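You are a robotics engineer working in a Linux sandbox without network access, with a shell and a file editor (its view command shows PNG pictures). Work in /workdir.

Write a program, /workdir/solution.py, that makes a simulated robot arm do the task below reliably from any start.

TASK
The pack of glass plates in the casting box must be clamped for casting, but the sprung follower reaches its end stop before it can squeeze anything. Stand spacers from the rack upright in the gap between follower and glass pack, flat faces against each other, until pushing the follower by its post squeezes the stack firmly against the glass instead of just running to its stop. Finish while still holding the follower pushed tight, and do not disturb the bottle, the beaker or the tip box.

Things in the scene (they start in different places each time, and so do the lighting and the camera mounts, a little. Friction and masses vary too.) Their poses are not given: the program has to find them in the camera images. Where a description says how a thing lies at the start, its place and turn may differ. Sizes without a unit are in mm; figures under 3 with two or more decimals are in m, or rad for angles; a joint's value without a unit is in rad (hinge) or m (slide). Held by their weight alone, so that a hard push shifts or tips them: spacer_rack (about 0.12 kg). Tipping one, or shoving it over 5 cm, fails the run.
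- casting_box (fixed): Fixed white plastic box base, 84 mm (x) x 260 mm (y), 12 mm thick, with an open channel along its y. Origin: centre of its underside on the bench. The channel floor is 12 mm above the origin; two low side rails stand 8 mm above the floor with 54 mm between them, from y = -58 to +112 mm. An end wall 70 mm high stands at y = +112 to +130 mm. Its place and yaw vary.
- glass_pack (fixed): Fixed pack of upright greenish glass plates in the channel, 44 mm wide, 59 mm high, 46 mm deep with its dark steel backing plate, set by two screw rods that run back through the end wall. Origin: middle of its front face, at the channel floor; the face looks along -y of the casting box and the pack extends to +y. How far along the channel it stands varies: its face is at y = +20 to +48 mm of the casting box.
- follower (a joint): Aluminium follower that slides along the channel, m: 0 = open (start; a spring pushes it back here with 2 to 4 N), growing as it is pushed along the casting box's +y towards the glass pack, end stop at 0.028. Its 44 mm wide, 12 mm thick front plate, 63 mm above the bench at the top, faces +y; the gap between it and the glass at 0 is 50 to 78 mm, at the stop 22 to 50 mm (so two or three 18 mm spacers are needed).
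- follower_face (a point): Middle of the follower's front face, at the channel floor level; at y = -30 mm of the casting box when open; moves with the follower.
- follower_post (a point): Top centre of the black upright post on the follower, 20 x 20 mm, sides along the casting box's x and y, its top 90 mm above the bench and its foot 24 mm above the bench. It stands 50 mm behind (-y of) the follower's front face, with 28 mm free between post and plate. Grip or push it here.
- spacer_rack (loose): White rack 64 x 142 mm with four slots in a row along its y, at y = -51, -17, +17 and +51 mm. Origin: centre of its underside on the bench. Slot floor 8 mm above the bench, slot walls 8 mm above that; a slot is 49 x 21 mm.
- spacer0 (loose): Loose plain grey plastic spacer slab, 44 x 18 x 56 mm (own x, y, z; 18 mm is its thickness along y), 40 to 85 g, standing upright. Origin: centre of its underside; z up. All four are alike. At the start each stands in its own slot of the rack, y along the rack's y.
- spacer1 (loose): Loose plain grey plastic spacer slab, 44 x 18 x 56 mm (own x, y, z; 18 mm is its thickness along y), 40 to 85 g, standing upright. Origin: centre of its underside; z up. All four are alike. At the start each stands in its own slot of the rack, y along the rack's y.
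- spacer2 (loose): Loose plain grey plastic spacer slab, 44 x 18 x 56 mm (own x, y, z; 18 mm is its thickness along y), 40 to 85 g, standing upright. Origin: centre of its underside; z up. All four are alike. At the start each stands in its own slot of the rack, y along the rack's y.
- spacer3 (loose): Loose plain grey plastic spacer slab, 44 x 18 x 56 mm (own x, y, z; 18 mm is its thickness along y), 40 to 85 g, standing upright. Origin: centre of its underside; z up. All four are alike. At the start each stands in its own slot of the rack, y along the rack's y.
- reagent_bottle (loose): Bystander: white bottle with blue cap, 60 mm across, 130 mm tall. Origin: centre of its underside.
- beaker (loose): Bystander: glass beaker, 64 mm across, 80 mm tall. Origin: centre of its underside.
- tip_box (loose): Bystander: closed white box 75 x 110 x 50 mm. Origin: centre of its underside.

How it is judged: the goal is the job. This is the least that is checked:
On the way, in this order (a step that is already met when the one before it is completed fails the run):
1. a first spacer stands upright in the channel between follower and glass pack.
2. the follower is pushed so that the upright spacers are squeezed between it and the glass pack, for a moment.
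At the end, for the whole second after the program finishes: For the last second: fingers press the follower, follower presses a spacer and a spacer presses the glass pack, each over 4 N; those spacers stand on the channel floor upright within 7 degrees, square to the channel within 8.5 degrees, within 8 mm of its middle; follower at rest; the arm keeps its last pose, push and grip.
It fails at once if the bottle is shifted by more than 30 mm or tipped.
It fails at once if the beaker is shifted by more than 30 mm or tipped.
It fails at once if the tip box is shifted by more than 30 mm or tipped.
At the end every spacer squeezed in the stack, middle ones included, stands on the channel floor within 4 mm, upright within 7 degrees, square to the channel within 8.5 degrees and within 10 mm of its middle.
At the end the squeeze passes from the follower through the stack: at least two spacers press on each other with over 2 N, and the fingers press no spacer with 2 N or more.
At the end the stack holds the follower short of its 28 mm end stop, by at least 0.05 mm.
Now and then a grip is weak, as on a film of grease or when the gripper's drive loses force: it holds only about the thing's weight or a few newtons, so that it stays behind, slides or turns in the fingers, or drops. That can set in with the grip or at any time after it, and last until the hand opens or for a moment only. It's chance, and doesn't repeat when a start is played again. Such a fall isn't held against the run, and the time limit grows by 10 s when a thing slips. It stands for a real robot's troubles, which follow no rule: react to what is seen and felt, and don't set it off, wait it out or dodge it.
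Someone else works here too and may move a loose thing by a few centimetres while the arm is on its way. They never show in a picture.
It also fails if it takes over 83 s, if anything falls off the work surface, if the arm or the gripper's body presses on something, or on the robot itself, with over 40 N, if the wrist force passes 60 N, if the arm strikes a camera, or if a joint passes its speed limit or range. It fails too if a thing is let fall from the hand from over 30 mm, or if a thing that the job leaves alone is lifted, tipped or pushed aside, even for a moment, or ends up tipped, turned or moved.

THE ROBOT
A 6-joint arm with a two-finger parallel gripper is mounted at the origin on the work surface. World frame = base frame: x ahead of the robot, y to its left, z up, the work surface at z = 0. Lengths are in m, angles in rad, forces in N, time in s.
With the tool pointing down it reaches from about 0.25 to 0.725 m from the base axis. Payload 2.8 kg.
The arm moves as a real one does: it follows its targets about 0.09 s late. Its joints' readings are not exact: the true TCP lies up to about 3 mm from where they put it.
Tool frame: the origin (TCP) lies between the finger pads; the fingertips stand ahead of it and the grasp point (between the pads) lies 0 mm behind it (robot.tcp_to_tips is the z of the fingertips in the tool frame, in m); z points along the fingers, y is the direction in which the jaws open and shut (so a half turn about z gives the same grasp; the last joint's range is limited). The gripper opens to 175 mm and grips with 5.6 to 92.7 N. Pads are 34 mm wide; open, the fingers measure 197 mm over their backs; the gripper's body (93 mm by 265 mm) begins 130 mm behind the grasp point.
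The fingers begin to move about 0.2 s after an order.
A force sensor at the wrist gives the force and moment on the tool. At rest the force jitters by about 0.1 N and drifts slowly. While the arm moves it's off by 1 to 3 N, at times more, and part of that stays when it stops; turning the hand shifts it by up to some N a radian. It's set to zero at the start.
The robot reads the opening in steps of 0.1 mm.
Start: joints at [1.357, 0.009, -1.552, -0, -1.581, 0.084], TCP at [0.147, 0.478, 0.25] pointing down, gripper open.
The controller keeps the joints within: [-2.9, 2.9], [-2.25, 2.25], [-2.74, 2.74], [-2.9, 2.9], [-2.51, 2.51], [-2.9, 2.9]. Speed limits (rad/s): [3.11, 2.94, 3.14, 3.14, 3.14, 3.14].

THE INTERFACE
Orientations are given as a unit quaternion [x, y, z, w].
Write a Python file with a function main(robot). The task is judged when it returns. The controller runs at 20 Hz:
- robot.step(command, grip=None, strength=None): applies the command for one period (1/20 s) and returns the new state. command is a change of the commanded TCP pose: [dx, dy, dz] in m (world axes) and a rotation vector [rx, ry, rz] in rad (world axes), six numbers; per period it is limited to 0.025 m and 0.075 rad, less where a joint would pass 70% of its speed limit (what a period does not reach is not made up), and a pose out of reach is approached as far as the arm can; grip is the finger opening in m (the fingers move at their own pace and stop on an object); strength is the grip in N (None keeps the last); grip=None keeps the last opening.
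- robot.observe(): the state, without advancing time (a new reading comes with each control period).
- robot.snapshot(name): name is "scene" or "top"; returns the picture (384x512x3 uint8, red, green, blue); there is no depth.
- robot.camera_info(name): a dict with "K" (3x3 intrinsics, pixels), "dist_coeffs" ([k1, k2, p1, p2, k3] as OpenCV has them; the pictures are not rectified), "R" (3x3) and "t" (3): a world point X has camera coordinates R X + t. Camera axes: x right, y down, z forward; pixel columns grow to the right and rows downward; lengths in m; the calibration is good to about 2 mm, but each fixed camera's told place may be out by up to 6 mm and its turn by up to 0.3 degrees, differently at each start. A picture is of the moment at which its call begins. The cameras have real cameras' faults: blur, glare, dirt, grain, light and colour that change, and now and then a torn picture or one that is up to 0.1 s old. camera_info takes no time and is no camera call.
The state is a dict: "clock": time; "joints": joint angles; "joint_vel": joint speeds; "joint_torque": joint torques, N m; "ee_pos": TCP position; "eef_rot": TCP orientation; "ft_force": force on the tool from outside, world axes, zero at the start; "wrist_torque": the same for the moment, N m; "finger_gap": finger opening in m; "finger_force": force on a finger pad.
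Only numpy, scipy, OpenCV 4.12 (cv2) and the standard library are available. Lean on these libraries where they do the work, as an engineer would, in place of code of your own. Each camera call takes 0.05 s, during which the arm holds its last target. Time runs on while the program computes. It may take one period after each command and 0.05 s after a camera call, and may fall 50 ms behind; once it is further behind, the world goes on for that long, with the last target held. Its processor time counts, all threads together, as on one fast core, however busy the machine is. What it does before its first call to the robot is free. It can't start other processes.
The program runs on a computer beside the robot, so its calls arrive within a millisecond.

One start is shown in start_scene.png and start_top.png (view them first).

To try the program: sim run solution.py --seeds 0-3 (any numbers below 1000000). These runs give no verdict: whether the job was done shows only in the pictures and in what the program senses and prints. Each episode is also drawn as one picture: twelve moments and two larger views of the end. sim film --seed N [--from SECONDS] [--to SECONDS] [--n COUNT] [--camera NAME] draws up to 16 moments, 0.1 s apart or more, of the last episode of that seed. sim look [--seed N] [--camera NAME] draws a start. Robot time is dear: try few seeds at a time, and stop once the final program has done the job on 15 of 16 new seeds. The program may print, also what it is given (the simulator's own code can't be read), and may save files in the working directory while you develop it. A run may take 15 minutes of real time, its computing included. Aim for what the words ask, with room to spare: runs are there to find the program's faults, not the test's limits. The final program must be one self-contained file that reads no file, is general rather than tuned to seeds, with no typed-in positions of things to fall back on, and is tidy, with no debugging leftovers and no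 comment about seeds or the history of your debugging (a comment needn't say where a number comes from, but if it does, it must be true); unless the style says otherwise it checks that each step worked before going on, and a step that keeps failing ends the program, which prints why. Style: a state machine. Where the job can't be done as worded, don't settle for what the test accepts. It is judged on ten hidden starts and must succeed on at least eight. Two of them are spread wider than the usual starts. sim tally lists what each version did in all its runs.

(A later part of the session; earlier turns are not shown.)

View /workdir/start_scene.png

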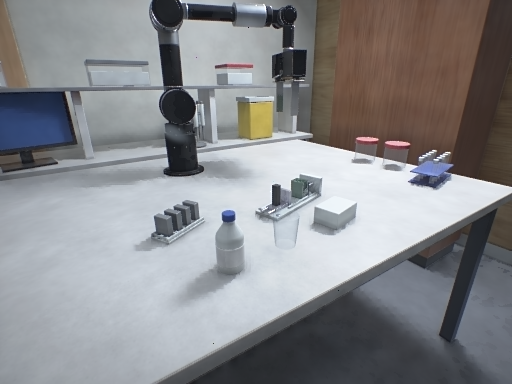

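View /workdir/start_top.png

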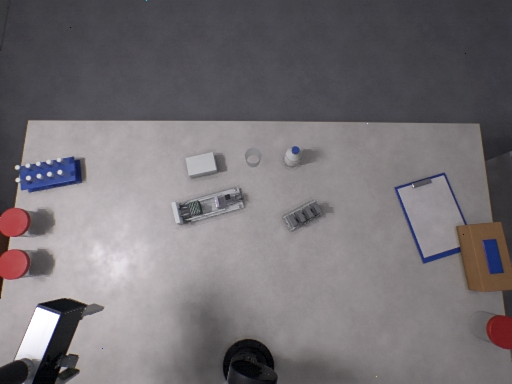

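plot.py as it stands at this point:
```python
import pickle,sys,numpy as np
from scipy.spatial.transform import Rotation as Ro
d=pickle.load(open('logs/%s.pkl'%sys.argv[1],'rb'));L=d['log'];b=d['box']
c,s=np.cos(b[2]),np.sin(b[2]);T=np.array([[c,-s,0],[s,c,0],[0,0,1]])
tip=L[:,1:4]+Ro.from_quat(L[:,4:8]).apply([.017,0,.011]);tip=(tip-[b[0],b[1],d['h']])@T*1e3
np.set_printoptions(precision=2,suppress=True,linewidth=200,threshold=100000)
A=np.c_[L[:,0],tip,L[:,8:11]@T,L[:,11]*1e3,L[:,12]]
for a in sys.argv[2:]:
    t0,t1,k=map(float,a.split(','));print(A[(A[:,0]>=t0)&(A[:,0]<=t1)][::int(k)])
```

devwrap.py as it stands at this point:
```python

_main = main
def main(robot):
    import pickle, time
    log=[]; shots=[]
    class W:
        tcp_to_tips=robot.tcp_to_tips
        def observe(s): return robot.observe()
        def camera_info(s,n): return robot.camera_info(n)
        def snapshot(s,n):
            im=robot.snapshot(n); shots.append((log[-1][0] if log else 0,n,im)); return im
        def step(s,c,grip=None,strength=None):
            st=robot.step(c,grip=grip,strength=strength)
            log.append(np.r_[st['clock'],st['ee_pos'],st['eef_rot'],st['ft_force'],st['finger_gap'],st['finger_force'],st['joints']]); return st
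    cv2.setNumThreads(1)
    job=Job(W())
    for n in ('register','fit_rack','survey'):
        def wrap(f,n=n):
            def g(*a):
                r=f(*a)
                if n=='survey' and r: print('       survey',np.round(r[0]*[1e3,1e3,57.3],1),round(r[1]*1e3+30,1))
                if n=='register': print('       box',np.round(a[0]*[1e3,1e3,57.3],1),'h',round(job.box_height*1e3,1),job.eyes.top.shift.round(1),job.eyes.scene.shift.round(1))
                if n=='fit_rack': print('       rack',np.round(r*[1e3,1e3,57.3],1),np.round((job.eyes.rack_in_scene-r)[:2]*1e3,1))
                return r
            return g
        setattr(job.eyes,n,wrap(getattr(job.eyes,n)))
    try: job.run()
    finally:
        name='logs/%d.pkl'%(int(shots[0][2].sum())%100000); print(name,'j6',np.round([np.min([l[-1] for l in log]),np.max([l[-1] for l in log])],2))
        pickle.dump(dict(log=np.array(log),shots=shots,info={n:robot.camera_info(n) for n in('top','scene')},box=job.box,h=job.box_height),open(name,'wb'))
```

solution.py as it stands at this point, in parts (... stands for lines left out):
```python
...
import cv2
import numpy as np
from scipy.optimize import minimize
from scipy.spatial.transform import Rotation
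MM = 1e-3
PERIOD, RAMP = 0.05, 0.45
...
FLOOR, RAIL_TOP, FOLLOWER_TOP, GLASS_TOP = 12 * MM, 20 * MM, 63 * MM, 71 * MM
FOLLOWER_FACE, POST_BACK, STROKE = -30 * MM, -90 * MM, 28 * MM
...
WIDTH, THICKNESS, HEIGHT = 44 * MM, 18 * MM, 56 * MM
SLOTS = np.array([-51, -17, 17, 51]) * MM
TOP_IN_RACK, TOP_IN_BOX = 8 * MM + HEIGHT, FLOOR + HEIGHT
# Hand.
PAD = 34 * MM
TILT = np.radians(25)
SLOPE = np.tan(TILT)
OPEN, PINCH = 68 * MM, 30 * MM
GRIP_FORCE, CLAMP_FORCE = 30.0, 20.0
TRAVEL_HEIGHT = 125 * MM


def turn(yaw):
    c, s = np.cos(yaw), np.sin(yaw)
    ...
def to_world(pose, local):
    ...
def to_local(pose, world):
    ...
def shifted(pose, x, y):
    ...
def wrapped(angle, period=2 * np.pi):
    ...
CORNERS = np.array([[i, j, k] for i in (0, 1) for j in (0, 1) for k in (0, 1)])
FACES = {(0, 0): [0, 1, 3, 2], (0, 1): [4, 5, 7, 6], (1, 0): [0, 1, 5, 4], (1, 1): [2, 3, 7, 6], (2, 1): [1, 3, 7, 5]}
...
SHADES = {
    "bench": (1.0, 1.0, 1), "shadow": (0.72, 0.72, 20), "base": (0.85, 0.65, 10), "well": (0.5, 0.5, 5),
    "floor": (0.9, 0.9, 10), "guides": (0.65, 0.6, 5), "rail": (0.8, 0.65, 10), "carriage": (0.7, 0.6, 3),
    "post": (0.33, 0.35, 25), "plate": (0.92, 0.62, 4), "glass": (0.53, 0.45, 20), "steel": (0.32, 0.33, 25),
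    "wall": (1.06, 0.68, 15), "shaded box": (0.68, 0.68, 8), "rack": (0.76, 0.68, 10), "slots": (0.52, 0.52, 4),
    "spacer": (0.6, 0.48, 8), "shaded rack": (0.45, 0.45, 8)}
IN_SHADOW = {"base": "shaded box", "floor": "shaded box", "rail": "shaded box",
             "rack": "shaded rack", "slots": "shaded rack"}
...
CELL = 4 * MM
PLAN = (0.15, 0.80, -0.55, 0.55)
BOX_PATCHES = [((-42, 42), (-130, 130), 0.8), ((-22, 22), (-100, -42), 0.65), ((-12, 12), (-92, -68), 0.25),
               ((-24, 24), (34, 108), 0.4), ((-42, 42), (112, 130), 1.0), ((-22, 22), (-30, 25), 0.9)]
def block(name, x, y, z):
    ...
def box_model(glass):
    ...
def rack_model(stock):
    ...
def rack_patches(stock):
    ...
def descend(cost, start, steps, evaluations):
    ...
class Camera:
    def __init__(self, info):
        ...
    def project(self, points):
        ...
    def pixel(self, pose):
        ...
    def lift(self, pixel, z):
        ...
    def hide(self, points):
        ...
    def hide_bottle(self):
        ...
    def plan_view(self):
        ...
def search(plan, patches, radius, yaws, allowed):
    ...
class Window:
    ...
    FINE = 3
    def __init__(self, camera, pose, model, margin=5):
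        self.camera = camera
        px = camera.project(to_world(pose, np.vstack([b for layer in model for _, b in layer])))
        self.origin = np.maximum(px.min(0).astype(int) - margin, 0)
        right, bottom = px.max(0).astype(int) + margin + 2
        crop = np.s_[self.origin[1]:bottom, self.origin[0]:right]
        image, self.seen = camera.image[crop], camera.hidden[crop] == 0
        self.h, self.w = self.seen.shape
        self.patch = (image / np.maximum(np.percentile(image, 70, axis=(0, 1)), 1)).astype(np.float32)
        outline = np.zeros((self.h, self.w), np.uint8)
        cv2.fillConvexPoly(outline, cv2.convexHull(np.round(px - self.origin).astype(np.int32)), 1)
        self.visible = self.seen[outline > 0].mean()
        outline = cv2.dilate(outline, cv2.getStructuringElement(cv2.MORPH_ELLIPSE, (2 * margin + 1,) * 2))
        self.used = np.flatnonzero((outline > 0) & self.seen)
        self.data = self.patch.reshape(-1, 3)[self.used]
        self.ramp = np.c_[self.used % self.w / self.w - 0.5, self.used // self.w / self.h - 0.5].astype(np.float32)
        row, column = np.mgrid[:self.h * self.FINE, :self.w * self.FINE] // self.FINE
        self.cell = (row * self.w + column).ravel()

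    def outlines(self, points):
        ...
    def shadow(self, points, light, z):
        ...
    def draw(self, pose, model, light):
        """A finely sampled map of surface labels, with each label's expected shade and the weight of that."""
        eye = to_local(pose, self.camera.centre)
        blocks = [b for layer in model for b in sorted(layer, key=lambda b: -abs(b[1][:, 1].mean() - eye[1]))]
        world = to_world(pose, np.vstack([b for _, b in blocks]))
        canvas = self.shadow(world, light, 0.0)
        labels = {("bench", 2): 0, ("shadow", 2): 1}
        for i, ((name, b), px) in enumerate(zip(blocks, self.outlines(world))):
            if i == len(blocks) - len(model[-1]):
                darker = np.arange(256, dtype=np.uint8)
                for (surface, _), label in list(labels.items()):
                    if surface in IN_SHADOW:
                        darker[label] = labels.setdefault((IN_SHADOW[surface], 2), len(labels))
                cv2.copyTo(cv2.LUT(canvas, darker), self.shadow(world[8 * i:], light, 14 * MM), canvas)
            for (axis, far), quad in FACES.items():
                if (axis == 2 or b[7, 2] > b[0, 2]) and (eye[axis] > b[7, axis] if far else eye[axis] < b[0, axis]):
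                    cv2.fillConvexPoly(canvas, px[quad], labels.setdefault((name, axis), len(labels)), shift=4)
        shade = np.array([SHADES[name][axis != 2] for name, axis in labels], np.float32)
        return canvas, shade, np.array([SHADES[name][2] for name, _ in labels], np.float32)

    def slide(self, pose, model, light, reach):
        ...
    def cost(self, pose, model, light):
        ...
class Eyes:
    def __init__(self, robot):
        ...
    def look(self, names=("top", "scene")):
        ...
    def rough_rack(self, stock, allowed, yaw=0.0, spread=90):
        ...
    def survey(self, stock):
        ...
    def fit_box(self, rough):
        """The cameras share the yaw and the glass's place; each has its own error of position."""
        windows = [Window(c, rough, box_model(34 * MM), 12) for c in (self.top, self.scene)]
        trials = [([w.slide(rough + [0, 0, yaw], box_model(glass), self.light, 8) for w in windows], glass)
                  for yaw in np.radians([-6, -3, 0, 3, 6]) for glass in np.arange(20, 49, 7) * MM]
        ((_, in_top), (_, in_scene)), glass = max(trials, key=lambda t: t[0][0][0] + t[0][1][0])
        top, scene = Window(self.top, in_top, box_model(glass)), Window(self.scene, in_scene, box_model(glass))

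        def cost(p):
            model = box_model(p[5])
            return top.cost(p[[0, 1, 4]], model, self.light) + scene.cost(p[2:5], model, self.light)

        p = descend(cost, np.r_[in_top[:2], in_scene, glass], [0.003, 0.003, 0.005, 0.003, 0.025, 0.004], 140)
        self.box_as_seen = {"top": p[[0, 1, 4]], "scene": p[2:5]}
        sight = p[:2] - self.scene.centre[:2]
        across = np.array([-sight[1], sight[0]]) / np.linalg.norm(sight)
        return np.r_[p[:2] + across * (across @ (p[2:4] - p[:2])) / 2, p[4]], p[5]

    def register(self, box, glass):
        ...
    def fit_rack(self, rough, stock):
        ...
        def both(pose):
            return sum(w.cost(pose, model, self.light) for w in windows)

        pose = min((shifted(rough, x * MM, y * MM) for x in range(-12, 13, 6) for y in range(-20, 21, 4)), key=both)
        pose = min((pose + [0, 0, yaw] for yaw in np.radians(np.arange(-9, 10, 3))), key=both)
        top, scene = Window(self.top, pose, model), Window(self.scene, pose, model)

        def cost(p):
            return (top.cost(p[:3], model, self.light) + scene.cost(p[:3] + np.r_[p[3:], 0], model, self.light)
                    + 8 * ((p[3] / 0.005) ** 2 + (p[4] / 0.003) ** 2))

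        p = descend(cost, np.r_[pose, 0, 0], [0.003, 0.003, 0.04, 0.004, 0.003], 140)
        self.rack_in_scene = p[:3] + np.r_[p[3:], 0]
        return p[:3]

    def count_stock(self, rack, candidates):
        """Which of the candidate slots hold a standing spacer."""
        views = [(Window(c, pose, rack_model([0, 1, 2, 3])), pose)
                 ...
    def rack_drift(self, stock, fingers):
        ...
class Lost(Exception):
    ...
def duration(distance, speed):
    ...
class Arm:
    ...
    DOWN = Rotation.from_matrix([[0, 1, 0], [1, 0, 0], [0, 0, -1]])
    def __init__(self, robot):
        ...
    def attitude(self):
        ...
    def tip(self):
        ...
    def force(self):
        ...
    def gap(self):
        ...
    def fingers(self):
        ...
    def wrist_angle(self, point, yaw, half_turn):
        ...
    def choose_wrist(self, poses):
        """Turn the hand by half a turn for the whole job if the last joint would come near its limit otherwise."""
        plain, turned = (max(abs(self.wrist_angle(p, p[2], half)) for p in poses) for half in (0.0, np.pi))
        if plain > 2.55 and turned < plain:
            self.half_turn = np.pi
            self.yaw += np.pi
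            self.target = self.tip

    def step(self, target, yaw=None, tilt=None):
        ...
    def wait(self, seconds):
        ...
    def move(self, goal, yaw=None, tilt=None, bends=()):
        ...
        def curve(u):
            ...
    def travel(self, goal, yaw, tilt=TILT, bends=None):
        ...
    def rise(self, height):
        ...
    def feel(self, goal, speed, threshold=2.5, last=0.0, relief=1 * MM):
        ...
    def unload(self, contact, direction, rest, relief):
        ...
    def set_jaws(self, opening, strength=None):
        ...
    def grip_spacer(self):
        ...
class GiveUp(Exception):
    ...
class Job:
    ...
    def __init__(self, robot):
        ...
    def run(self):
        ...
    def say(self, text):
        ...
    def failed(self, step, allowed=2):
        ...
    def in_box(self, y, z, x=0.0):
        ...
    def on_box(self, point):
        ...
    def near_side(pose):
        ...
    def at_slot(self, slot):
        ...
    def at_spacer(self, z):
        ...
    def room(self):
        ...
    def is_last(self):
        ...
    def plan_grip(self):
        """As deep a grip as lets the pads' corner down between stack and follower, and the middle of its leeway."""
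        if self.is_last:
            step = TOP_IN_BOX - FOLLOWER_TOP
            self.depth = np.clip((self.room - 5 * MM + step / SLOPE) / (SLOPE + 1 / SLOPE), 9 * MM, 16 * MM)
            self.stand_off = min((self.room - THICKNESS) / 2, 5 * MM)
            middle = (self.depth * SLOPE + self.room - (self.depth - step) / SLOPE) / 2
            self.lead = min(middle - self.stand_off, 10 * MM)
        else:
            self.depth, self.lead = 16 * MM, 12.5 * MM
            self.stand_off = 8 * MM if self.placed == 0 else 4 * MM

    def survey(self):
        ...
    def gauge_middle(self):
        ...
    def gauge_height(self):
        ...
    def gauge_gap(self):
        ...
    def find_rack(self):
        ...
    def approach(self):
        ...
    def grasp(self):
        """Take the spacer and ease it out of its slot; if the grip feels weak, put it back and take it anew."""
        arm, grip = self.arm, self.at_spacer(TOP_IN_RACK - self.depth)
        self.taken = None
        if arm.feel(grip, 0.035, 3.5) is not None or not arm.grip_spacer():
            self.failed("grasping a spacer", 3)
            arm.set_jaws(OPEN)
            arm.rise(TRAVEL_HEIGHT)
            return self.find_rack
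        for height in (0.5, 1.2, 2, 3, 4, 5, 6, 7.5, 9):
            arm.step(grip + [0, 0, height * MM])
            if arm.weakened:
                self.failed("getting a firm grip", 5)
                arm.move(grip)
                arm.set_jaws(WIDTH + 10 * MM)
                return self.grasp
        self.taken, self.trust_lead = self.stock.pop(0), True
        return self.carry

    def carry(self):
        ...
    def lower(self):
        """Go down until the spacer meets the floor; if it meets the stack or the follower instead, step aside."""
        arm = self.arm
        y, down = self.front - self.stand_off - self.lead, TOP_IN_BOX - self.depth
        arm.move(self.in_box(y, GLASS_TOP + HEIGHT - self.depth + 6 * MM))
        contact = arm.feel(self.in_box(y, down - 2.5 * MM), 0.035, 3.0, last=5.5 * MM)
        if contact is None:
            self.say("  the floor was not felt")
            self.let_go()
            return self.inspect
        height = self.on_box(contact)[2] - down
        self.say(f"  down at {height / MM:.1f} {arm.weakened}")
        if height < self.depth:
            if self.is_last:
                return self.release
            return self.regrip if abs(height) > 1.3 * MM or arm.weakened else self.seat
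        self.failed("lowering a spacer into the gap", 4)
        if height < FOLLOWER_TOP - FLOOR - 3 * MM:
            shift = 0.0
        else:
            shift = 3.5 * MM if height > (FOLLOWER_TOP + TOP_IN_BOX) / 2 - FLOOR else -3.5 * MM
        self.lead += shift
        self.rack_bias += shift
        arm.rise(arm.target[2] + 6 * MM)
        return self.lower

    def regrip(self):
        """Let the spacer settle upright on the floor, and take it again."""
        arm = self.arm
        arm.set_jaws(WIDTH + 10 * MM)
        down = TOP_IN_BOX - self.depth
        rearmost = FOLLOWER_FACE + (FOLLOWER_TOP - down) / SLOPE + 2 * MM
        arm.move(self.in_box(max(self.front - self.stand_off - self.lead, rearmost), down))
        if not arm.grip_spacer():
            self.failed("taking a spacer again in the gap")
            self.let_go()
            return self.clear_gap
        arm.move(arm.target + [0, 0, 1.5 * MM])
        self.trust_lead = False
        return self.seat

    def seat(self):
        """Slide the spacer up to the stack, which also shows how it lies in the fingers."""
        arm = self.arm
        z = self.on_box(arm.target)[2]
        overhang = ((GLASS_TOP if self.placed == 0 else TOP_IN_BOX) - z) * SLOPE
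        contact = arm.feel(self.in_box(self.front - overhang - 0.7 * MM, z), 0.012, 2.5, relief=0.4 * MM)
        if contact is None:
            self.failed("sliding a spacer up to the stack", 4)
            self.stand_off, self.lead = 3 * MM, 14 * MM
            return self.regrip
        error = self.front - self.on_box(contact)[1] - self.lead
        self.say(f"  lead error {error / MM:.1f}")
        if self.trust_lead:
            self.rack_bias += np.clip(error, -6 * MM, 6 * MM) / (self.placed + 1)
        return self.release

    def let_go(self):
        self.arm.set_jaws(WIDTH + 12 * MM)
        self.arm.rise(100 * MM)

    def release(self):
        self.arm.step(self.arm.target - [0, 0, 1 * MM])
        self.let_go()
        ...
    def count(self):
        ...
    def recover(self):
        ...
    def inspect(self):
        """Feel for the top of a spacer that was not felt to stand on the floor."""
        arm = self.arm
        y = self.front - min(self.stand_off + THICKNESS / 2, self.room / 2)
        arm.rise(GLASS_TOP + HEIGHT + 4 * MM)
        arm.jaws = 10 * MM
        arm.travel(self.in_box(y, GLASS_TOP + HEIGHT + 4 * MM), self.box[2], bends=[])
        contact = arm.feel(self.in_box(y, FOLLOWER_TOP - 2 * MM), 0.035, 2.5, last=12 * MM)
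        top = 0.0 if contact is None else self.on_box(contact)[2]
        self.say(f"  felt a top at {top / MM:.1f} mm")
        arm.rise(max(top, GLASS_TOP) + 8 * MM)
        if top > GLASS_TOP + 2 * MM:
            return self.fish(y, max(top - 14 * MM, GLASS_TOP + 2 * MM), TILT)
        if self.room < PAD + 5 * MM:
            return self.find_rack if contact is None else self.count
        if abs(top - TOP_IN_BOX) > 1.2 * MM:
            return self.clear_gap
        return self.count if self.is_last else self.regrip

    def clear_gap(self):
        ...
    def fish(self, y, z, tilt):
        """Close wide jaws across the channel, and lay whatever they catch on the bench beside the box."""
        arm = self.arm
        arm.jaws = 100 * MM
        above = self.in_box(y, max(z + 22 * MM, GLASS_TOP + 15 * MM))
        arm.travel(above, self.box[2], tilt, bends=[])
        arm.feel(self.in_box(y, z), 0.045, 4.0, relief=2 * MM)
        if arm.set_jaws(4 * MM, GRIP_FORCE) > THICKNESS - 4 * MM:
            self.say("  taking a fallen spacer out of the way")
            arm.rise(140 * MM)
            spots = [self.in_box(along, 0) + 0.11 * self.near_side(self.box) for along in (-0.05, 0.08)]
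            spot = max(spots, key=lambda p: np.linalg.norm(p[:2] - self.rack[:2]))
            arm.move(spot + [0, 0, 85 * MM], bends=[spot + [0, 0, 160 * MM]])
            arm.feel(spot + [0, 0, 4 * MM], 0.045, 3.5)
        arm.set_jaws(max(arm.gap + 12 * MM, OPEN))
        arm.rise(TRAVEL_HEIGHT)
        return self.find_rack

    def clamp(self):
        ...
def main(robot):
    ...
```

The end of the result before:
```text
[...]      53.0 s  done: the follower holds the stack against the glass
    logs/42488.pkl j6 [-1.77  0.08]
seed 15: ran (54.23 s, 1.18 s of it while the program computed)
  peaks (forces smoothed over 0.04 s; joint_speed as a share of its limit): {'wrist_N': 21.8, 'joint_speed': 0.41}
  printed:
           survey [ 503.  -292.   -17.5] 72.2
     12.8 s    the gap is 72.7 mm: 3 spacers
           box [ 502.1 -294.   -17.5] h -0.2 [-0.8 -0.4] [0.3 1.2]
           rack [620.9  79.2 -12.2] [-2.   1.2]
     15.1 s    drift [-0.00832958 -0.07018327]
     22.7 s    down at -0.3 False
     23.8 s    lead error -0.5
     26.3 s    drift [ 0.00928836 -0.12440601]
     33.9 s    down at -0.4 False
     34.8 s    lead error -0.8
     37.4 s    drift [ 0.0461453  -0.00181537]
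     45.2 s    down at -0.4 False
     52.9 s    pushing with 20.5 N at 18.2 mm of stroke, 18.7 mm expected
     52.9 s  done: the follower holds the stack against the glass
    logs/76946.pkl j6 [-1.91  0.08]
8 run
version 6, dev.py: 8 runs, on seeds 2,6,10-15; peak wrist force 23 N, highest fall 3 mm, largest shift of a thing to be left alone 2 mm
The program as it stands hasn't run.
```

```bash
cd /workdir; cat > t6.py <<'E'
import pickle,sys,numpy as np,cv2
from solution import *
np.set_printoptions(precision=1,suppress=True,linewidth=220)
class R:
    def __init__(s,d): s.d=d;s.i=0
    def camera_info(s,n): return s.d['info'][n]
    def snapshot(s,n): s.i+=1; return s.d['shots'][s.i-1][2]
if __name__=='__main__':
    d=pickle.load(open('logs/%s.pkl'%sys.argv[1],'rb'));E=Eyes(R(d));E.look();st=[0,1,2,3];b,g,r=E.survey(st);E.register(d['box'],g);print(r*1e3,E.light);r0=r;r=E.fit_rack(r,st);print(r*1e3,E.rack_in_scene*1e3)
    m=rack_model(st);T=[]
    for c in(E.top,E.scene):
        w=Window(c,r,m,8)
        C=np.array([[w.cost(shifted(r,x*MM,y*MM),m,E.light) for y in range(-20,12,2)] for x in range(-9,10,3)]);print((C-C.min()).astype(int))
        o=cv2.resize(np.clip(w.patch*200,0,255).astype(np.uint8),None,fx=12,fy=12,interpolation=cv2.INTER_CUBIC)
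        for _,bb in m[-1]: cv2.polylines(o,[((c.project(to_world(r,bb))-w.origin+.5)*12).astype(np.int32)[[1,3,7,5]]],True,(255,0,0))
        k=np.zeros((650,850,3),np.uint8);k[:o.shape[0],:o.shape[1]]=o[:650,:850];T.append(k)
    cv2.imwrite('v.png',np.hstack(T)[:,:,::-1])
E
python3 t6.py 65699
```

View /workdir/v.png

```text
[450. 210.   0.] [0.5 0.2]
[444.8 212.4 119.4] [443.2 208.3 119.4]
[[1234 1182 1108 1023  931  818  703  590  459  386  373  392  373  382  362  384]
 [1199 1140 1073  986  898  776  666  539  399  306  293  295  255  242  202  212]
 [1196 1131 1064  971  884  762  651  532  379  286  255  241  184  151   93   89]
 [1202 1128 1062  965  877  755  639  520  368  268  227  196  133   83   10    0]
 [1229 1155 1091  995  904  787  679  564  423  328  291  261  203  147   78   67]
 [1290 1218 1152 1059  976  870  771  673  553  466  445  420  377  331  275  264]
 [1365 1300 1240 1155 1074  979  892  802  709  630  619  602  566  534  497  491]]
[[1189 1099 1002  896  794  697  576  457  348  247  185  175  257  364  477  579]
 [1070  960  863  757  648  502  395  266  140   67   75  155  301  409  503  609]
 [ 939  840  718  603  476  340  187   76   14    3   99  228  339  477  569  645]
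 [ 823  704  586  446  298  170   79    6    0   67  200  325  458  533  642  734]
 [ 698  574  438  308  187  107   29   30  124  235  336  471  549  667  729  834]
 [ 571  453  349  248  166  103  135  228  287  400  501  587  685  770  878  937]
 [ 499  396  328  270  229  254  307  393  513  561  652  742  827  909  978 1057]]
```

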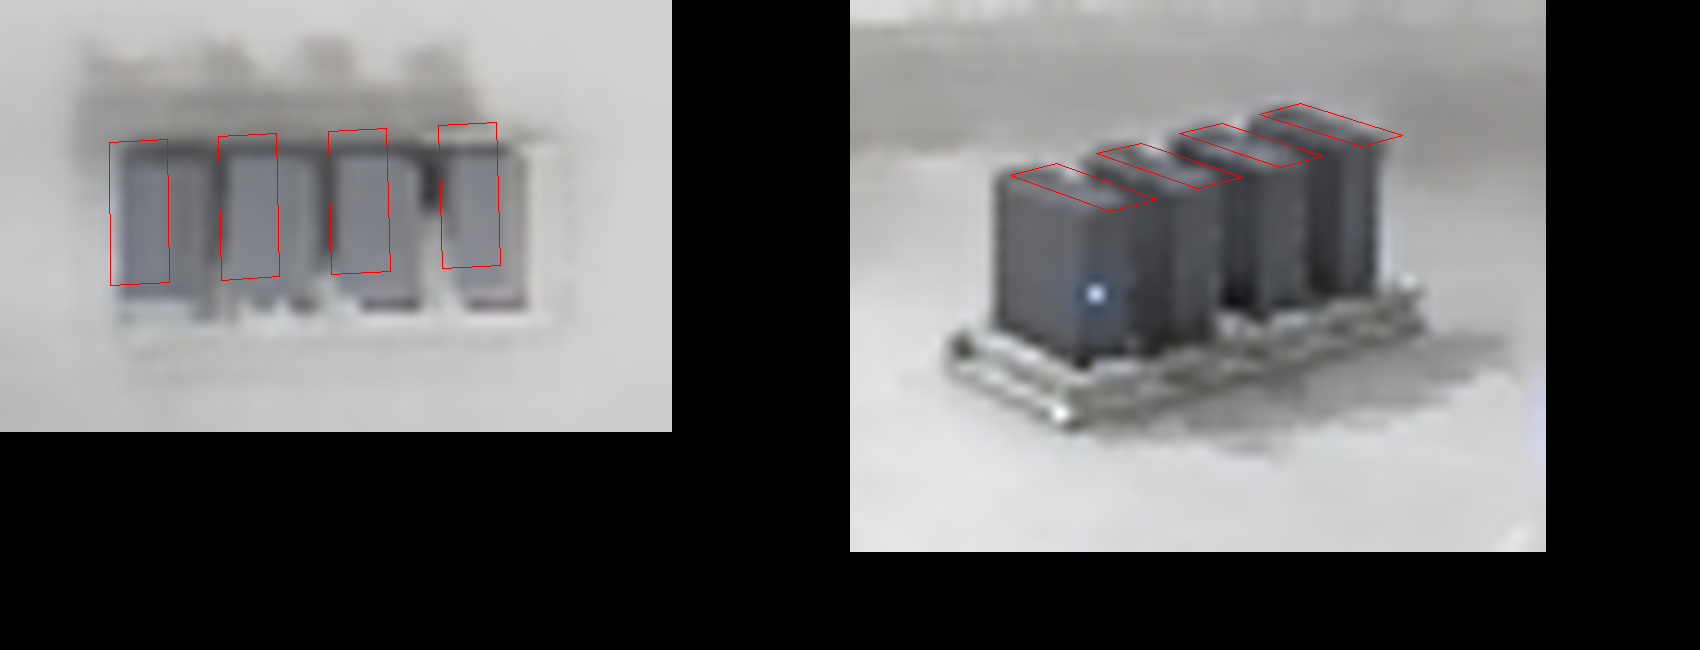

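```bash
cd /workdir; python3 - <<'E'
s=open('solution.py').read()
def rep(a,b):
    global s
    assert s.count(a)==1,(s.count(a),a); s=s.replace(a,b)
def between(a,b,new):
    global s
    i=s.index(a);j=s.index(b,i); s=s[:i]+new+s[j:]
rep('''        self.patch = (image / np.maximum(np.percentile(image, 70, axis=(0, 1)), 1)).astype(np.float32)
''','''        bench = np.maximum(np.percentile(image, 70, axis=(0, 1)), 1)
        self.patch = (image / bench).astype(np.float32)
        self.burnt_out = bench.min() > 245
''')
rep('''        return canvas, shade, np.array''','''        if self.burnt_out:
            shade = np.minimum(shade * (1 + 0.4 * shade), 1)
        return canvas, shade, np.array''')
rep('''        def cost(p):
            return (top.cost(p[:3], model, self.light) + scene.cost(p[:3] + np.r_[p[3:], 0], model, self.light)
                    + 8 * ((p[3] / 0.005) ** 2 + (p[4] / 0.003) ** 2))
''','''        def cost(p):
            in_scene = p[:3] + np.r_[p[3:], 0]
            disagreement = self.scene.pixel(in_scene) - self.scene.pixel(p)
            return (top.cost(p[:3], model, self.light) + scene.cost(in_scene, model, self.light)
                    + 50 * disagreement @ disagreement)
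''')
# lead bookkeeping through regrips
rep('''        arm.move(self.in_box(max(self.front - self.stand_off - self.lead, rearmost), down))
''','''        arm.move(self.in_box(max(self.front - self.stand_off - self.lead, rearmost), down))
''')
between("    def regrip(self):","    def let_go",'''    def regrip(self):
        """Let the spacer settle upright on the floor, and take it again at a good lead."""
        arm, down = self.arm, TOP_IN_BOX - self.depth
        face = self.front - self.stand_off
        rearmost = FOLLOWER_FACE + (FOLLOWER_TOP - down) / SLOPE + 2 * MM
        y = max(face - LEAD, rearmost)
        arm.set_jaws(WIDTH + 10 * MM)
        arm.move(self.in_box(y, down))
        if not arm.grip_spacer():
            self.failed("taking a spacer again in the gap")
            self.let_go()
            return self.clear_gap
        self.lead = face - y
        arm.move(arm.target + [0, 0, 1.5 * MM])
        return self.seat

    def seat(self):
        """Slide the spacer up to the stack, which also shows how far off the cameras were at the rack."""
        arm = self.arm
        z = self.on_box(arm.target)[2]
        overhang = ((GLASS_TOP if self.placed == 0 else TOP_IN_BOX) - z) * SLOPE + 0.7 * MM
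        contact = arm.feel(self.in_box(self.front - overhang, z), 0.012, 2.5, relief=0.4 * MM)
        lead = overhang - 3 * MM if contact is None else self.front - self.on_box(contact)[1]
        self.say(f"  lead error {(lead - self.lead) / MM:.1f}")
        if self.trust_lead and not arm.weakened:
            self.rack_bias += (lead - self.lead) * (0.5 if self.placed and abs(lead - self.lead) < 3 * MM else 1)
        if contact is not None:
            return self.release
        self.failed("sliding a spacer up to the stack", 4)
        self.stand_off = overhang - lead
        return self.regrip

''')
rep("            self.depth, self.lead = 16 * MM, 12.5 * MM\n","            self.depth, self.lead = DEPTH, LEAD\n")
rep("9 * MM, 16 * MM)","9 * MM, DEPTH)")
rep("OPEN, PINCH =","DEPTH, LEAD = 16 * MM, 12 * MM\nOPEN, PINCH =")
rep('''            return self.regrip if abs(height) > 1.3 * MM or arm.weakened else self.seat
''','''            self.trust_lead = abs(height) < 1.6 * MM and not arm.weakened
            return self.seat if self.trust_lead else self.regrip
''')
rep("        self.taken, self.trust_lead = self.stock.pop(0), True\n","        self.taken, self.trust_lead = self.stock.pop(0), False\n")
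open('solution.py','w').write(s)
E
cat > t7.py <<'E'
from t6 import *
from multiprocessing import Pool
# log: (rack estimate used in the run, first lead error felt)
T={51125:(526.6,307.6,.6),37073:(540.5,-232.5,3.1),95302:(608.6,202.3,2.9),4796:(523.7,-134.8,3.3),48050:(458.1,178.1,-.6),38933:(482.9,-223.5,1.8),7229:(568.8,-119.7,2.1),19938:(525.5,189.1,-.1),78762:(617.7,-249.9,2.),7625:(466.2,288.1,2.2),39418:(484.7,89.4,2.7),65699:(445.2,220.3,-10),27092:(548.8,-147.7,-1.3),75619:(549.6,-266.9,-.1),42488:(475.4,-127.3,3.4),76946:(620.9,79.2,-.5)}
def one(k):
    d=pickle.load(open('logs/%s.pkl'%k,'rb'));E=Eyes(R(d));E.look();st=[0,1,2,3];b,g,r=E.survey(st);E.register(d['box'],g);r=E.fit_rack(r,st)
    dd=(np.array(T[k][:2])-r[:2]*1e3)@turn(r[2])[:2,:2]
    return k,dd[0],dd[1]+T[k][2],len(E.count_stock(r,st))
o=np.array(Pool(4).map(one,T));print(o,o[:,2].mean(),o[:,2].std())
E
OMP_NUM_THREADS=1 python3 t7.py
```

```text
[[51125.     -0.4     0.3     4. ]
 [37073.      0.1     4.3     4. ]
 [95302.      0.7     3.1     4. ]
 [ 4796.      0.4     3.      4. ]
 [48050.     -0.1    -0.3     4. ]
 [38933.     -1.3     2.      4. ]
 [ 7229.     -0.1     2.3     4. ]
 [19938.     -0.9    -1.5     4. ]
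 [78762.     -0.5     1.5     4. ]
 [ 7625.      1.      2.7     4. ]
 [39418.     -0.2     2.7     4. ]
 [65699.     -0.8     1.      4. ]
 [27092.      0.3    -1.2     4. ]
 [75619.      0.2    -0.7     4. ]
 [42488.     -0.1     3.2     4. ]
 [76946.      0.1    -0.2     4. ]] 1.3834070592669379 1.7199489206630332
```

```bash
cd /workdir; python3 - <<'E'
s=open('devwrap.py').read()
s=s.replace("            st=robot.step(c,grip=grip,strength=strength)\n","""            if FAULT and not fault and job.arm.carrying and job.placed==FAULT[0] and FAULT[1](job,job.on_box(job.arm.tip)*1e3,cur[0]): fault.append(len(log)); print('       INJECT',job.on_box(job.arm.tip)*1e3)
            if fault and len(log)-fault[0]<4: grip=0.047
            st=robot.step(c,grip=grip,strength=strength)
""").replace("log=[]; shots=[]","log=[]; shots=[]; fault=[]; cur=['']")
s=s.replace("    try: job.run()","""    say=job.say; moved=[]
    def say2(t):
        if not t.startswith(' '): cur[0]=t
        if t=='approach' and MOVE and job.placed==MOVE[0] and not moved:
            moved.append(1); d=np.array(MOVE[1]); job.rack=job.rack+d; job.eyes.rack_in_scene=job.eyes.rack_in_scene+d; print('       BELIEF MOVED')
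        say(t)
    job.say=say2
    try: job.run()""")
open('devwrap.py','w').write(s)
E
cat > mk.sh <<'E'
# mk.sh name fault move
(cat solution.py; echo "FAULT=${2:-None}"; echo "MOVE=${3:-None}"; cat devwrap.py) > $1.py
E
cat > show.sh <<'E'
grep -hvE "s  (survey|gauge.*|approach|grasp|carry|lower|seat|release|count|clamp)$|printed:|  survey|  box " "$@"
E
bash mk.sh fa "(0,lambda j,p,s:s=='lower' and p[2]<112)" "(1,[0.02,-0.018,0.1])"
bash mk.sh fb "(1,lambda j,p,s:s=='carry' and abs(p[0])<45 and abs(p[1])<50)" 
sim run fa.py --seeds 10 > a.txt; sim run fb.py --seeds 15 > b.txt; bash show.sh a.txt b.txt
```

```text
seed 10: ran (60.25 s, 1.25 s of it while the program computed)
  peaks (forces smoothed over 0.04 s; joint_speed as a share of its limit): {'wrist_N': 21.83, 'joint_speed': 0.48}
     12.1 s    the gap is 74.0 mm: 3 spacers
           rack [484.8  89.2   4.1] [-2.9  0.7]
     14.3 s    drift [-0.01377372 -0.26439953]
           INJECT [-1.08812361e-02  2.42190596e+01  1.10191011e+02]
     19.9 s    failed at holding a spacer
     19.9 s  recover
     19.9 s    lost at [5.31260881e-02 2.40410191e+01 9.25333278e+01] [  52.3681421  -263.62790647   92.44658028]
     20.4 s  inspect
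     23.8 s    felt a top at 68.0 mm
     24.1 s  regrip
     26.5 s    lead error 3.5
           BELIEF MOVED
     28.7 s    drift [ 1.69176264 -2.93669123]
     28.7 s    failed at seeing the rack in its place
     28.7 s  find_rack
           rack [484.5  91.    4.8] [-2.2  0.2]
     30.6 s    the rack has moved by 28 mm and holds 3 spacers
     33.0 s    drift [-0.65196612 -0.1426146 ]
     40.5 s    down at 0.1 False
     41.2 s    lead error 0.1
     43.7 s    drift [-0.01061077  0.14931409]
     51.2 s    down at 0.1 False
     59.0 s    pushing with 21.0 N at 19.1 mm of stroke, 20.0 mm expected
     59.0 s  done: the follower holds the stack against the glass
    logs/39418.pkl j6 [-1.8   0.08]
seed 10 drawn, picture: /workdir/pics/film_44_10.png
1 run
seed 15: ran (72.88 s, 1.68 s of it while the program computed)
  peaks (forces smoothed over 0.04 s; joint_speed as a share of its limit): {'wrist_N': 21.66, 'joint_speed': 0.44}
     13.0 s    the gap is 73.0 mm: 3 spacers
           rack [620.4  78.7 -11.6] [0.  0.1]
     15.4 s    drift [ 0.07323215 -0.28931565]
     22.9 s    down at -0.3 False
     24.1 s    lead error -0.2
     26.6 s    drift [ 0.06516253 -0.25619871]
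           INJECT [-33.86831095  17.95603409 126.10993059]
     31.4 s    failed at holding a spacer
     31.4 s  recover
     31.4 s    lost at [ -1.3419233    8.31160634 123.1161892 ] [ -41.68799079 -380.7551271   122.93019333]
     31.6 s  inspect
     35.4 s    felt a top at 0.0 mm
     35.6 s  clear_gap
     41.0 s  find_rack
           rack [622.   78.7 -11.3] [-1.5  0.7]
     42.3 s    the rack has moved by 2 mm and holds 2 spacers
     44.9 s    drift [-0.0705999  -0.28716756]
     52.6 s    down at -0.4 False
     53.5 s    lead error -0.6
     56.2 s    drift [ 0.02989141 -0.2811107 ]
     64.0 s    down at -0.4 False
     71.6 s    pushing with 20.6 N at 18.0 mm of stroke, 19.0 mm expected
     71.6 s  done: the follower holds the stack against the glass
    logs/76946.pkl j6 [-1.91  0.08]
seed 15 drawn, picture: /workdir/pics/film_45_15.png
1 run
```

```bash
cd /workdir; sim film --seed 15 --from 30.5 --to 41 --n 12 --camera scene; sim tally | tail -3
```

View /workdir/pics/film_45_15.png

```text
picture: /workdir/pics/part_0_15.png
version 7, fa.py: 1 runs, on seeds 10; peak wrist force 22 N, highest fall 27 mm, largest shift of a thing to be left alone 1 mm
version 8, fb.py: 1 runs, on seeds 15; peak wrist force 22 N, highest fall 54 mm, largest shift of a thing to be left alone 0 mm
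The program as it stands hasn't run.
```

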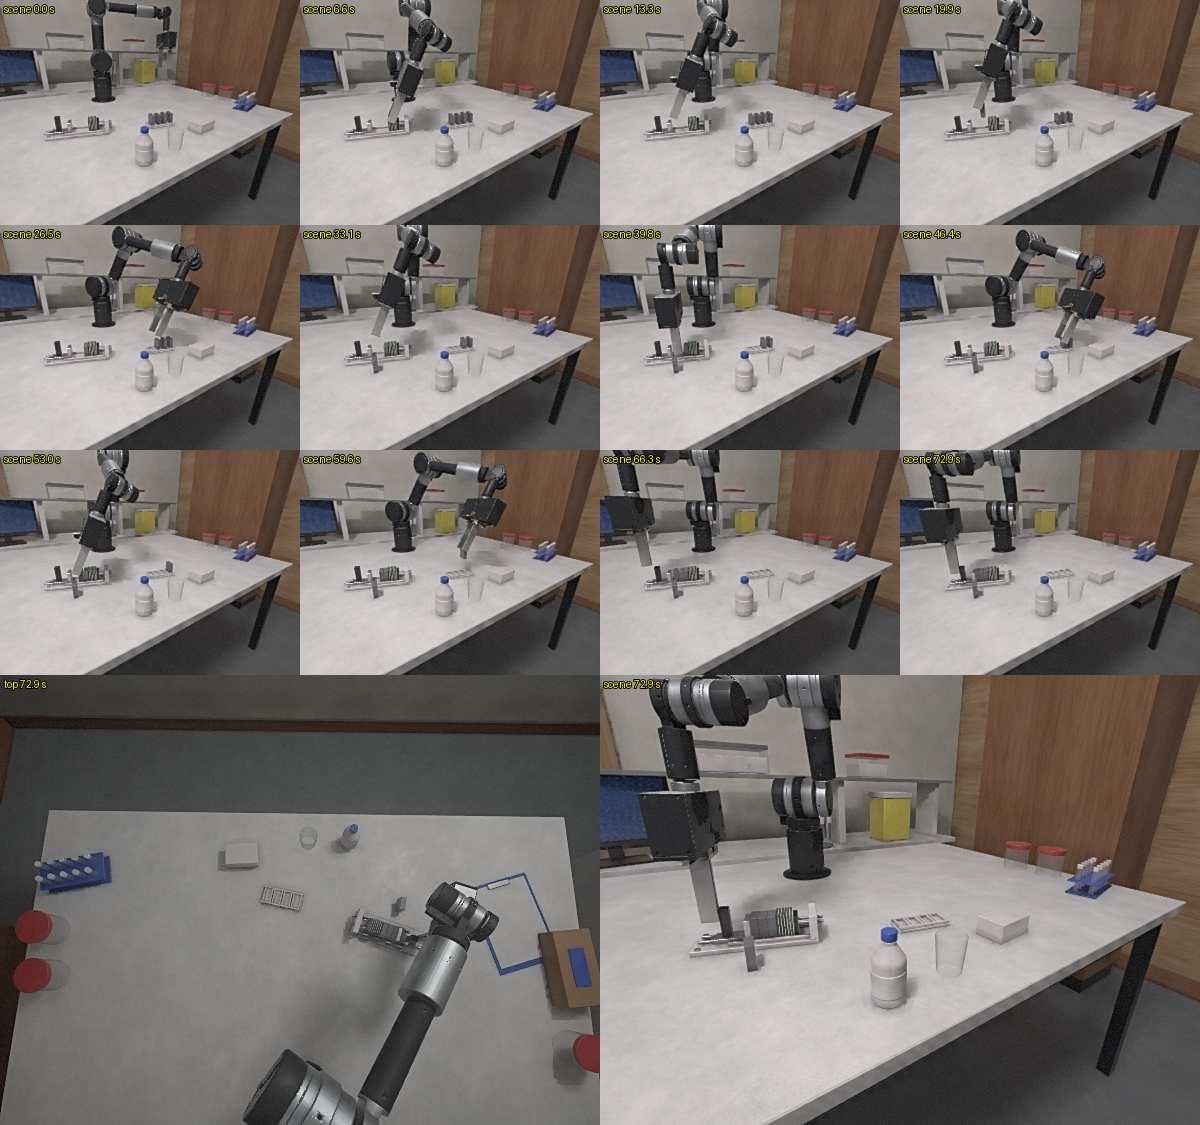

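```bash
cd /workdir; sed -i 's/arm.jaws = 100 \* MM/arm.jaws = 90 * MM/' solution.py
bash mk.sh fa "(0,lambda j,p,s:s=='carry' and abs(p[0])<9 and abs(p[1])<50)"; sed -i 's/if abs(top - TOP_IN_BOX) > 1.2 \* MM:/if True:/' fa.py
bash mk.sh fb "(1,lambda j,p,s:s=='carry' and p[2]>56)" 
bash mk.sh fc "(2,lambda j,p,s:s=='carry' and abs(p[0])<6 and abs(p[1])<50)"; sed -i 's/if plain > 2.55 and turned < plain:/if True:/' fc.py
sim run fa.py --seeds 16 > a.txt; sim run fb.py --seeds 17 > b.txt; sim run fc.py --seeds 3 > c.txt; bash show.sh a.txt b.txt c.txt; sim tally | tail -4
```

```text
seed 16: ran (53.58 s, 1.43 s of it while the program computed)
  peaks (forces smoothed over 0.04 s; joint_speed as a share of its limit): {'wrist_N': 49.98, 'joint_speed': 0.43}
     11.4 s    the gap is 56.1 mm: 2 spacers
           rack [ 574.3 -167.    28.6] [ 8.  -2.1]
     14.9 s    drift [-0.02468961 -0.25773132]
           INJECT [ -6.61566832   6.36964761 121.01165392]
     20.3 s    failed at holding a spacer
     20.3 s  recover
     20.3 s    lost at [ -0.81809159   5.77056126 121.62937367] [ 72.98092878 470.75008004 121.58556781]
     20.6 s  inspect
     24.0 s    felt a top at 67.9 mm
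     24.2 s  clear_gap
     27.9 s    taking a fallen spacer out of the way
     33.0 s  find_rack
           rack [ 576.4 -166.    31.2] [ 7.8 -2.7]
     34.5 s    the rack has moved by 2 mm and holds 3 spacers
     37.1 s    drift [ 0.03814533 -0.14289854]
     43.9 s    down at 36.4 False
     43.9 s    failed at lowering a spacer into the gap
     46.0 s    down at 36.4 False
     46.0 s    failed at lowering a spacer into the gap
     48.1 s    down at 36.4 False
     48.1 s    failed at lowering a spacer into the gap
     50.2 s    down at 36.4 False
     50.2 s    failed at lowering a spacer into the gap
     52.3 s    down at 36.4 False
     52.3 s    failed at lowering a spacer into the gap
     52.3 s  gave up: lowering a spacer into the gap failed 5 times
    logs/22859.pkl j6 [-1.97  0.08]
seed 16 drawn, picture: /workdir/pics/film_46_16.png
1 run
seed 17: ran (50.53 s, 1.58 s of it while the program computed)
  peaks (forces smoothed over 0.04 s; joint_speed as a share of its limit): {'wrist_N': 21.98, 'joint_speed': 0.47}
     12.3 s    the gap is 58.2 mm: 2 spacers
           rack [452.2 214.6  11.1] [-4.3  2.4]
     14.8 s    drift [ 0.3002106  -0.26713344]
     22.5 s    down at 0.1 False
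     23.5 s    lead error 1.7
     26.2 s    drift [ 0.32615754 -0.43728158]
           INJECT [-187.45061117  401.15095971   57.12515449]
     29.3 s    failed at holding a spacer
     29.3 s  recover
     29.3 s    lost at [-186.47116012  401.96721584  124.5213775 ] [  1.64171275 -13.1772262  124.47938989]
     29.5 s  find_rack
           rack [452.6 213.8  12.4] [-4.7  3.5]
     31.2 s    the rack has moved by 1 mm and holds 3 spacers
     33.6 s    drift [ 0.2637754  -0.34485393]
     41.4 s    down at 0.1 False
     49.2 s    pushing with 21.2 N at 21.0 mm of stroke, 22.2 mm expected
     49.2 s  done: the follower holds the stack against the glass
    logs/98440.pkl j6 [-1.92  0.08]
seed 17 drawn, picture: /workdir/pics/film_47_17.png
1 run
seed 3: ran (71.48 s, 1.02 s of it while the program computed)
  peaks (forces smoothed over 0.04 s; joint_speed as a share of its limit): {'wrist_N': 21.16, 'joint_speed': 0.45}
     13.1 s    the gap is 62.1 mm: 3 spacers
           rack [ 523.4 -134.3   -9.4] [-0.1  2.5]
     15.7 s    drift [0.06114324 0.0045235 ]
     17.9 s    failed at getting a firm grip
     19.3 s    failed at getting a firm grip
     26.4 s    down at 0.8 False
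     27.4 s    lead error 1.8
     30.1 s    drift [ 0.01171146 -0.23839328]
     32.3 s    failed at getting a firm grip
     39.4 s    down at 0.4 False
     40.2 s    lead error 0.2
     42.8 s    drift [-0.25167338 -0.01319886]
           INJECT [ -3.95152468  -9.22655803 124.91696178]
     47.7 s    failed at holding a spacer
     47.7 s  recover
     47.7 s    lost at [ 8.04704421e-02 -1.14846690e+01  1.25290743e+02] [-47.76954827 400.68360332 125.59802829]
     47.9 s  inspect
     51.7 s    felt a top at 0.0 mm
     52.0 s  find_rack
           rack [ 525.1 -133.9   -9.4] [-1.2  1.4]
     53.5 s    the rack has moved by 2 mm and holds 1 spacers
     55.8 s    drift [-0.03879964 -0.36540992]
     63.3 s    down at 0.2 False
     70.2 s    pushing with 21.3 N at 7.2 mm of stroke, 8.1 mm expected
     70.2 s  done: the follower holds the stack against the glass
    logs/4796.pkl j6 [0.08 2.36]
seed 3 drawn, picture: /workdir/pics/film_48_3.png
1 run
version 9, fa.py: 1 runs, on seeds 16; peak wrist force 50 N, highest fall 19 mm, largest shift of a thing to be left alone 4 mm
version 10, fb.py: 1 runs, on seeds 17; peak wrist force 22 N, highest fall 17 mm, largest shift of a thing to be left alone 0 mm
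version 11, fc.py: 1 runs, on seeds 3; peak wrist force 21 N, highest fall 37 mm, largest shift of a thing to be left alone 4 mm
The program as it stands hasn't run.
```

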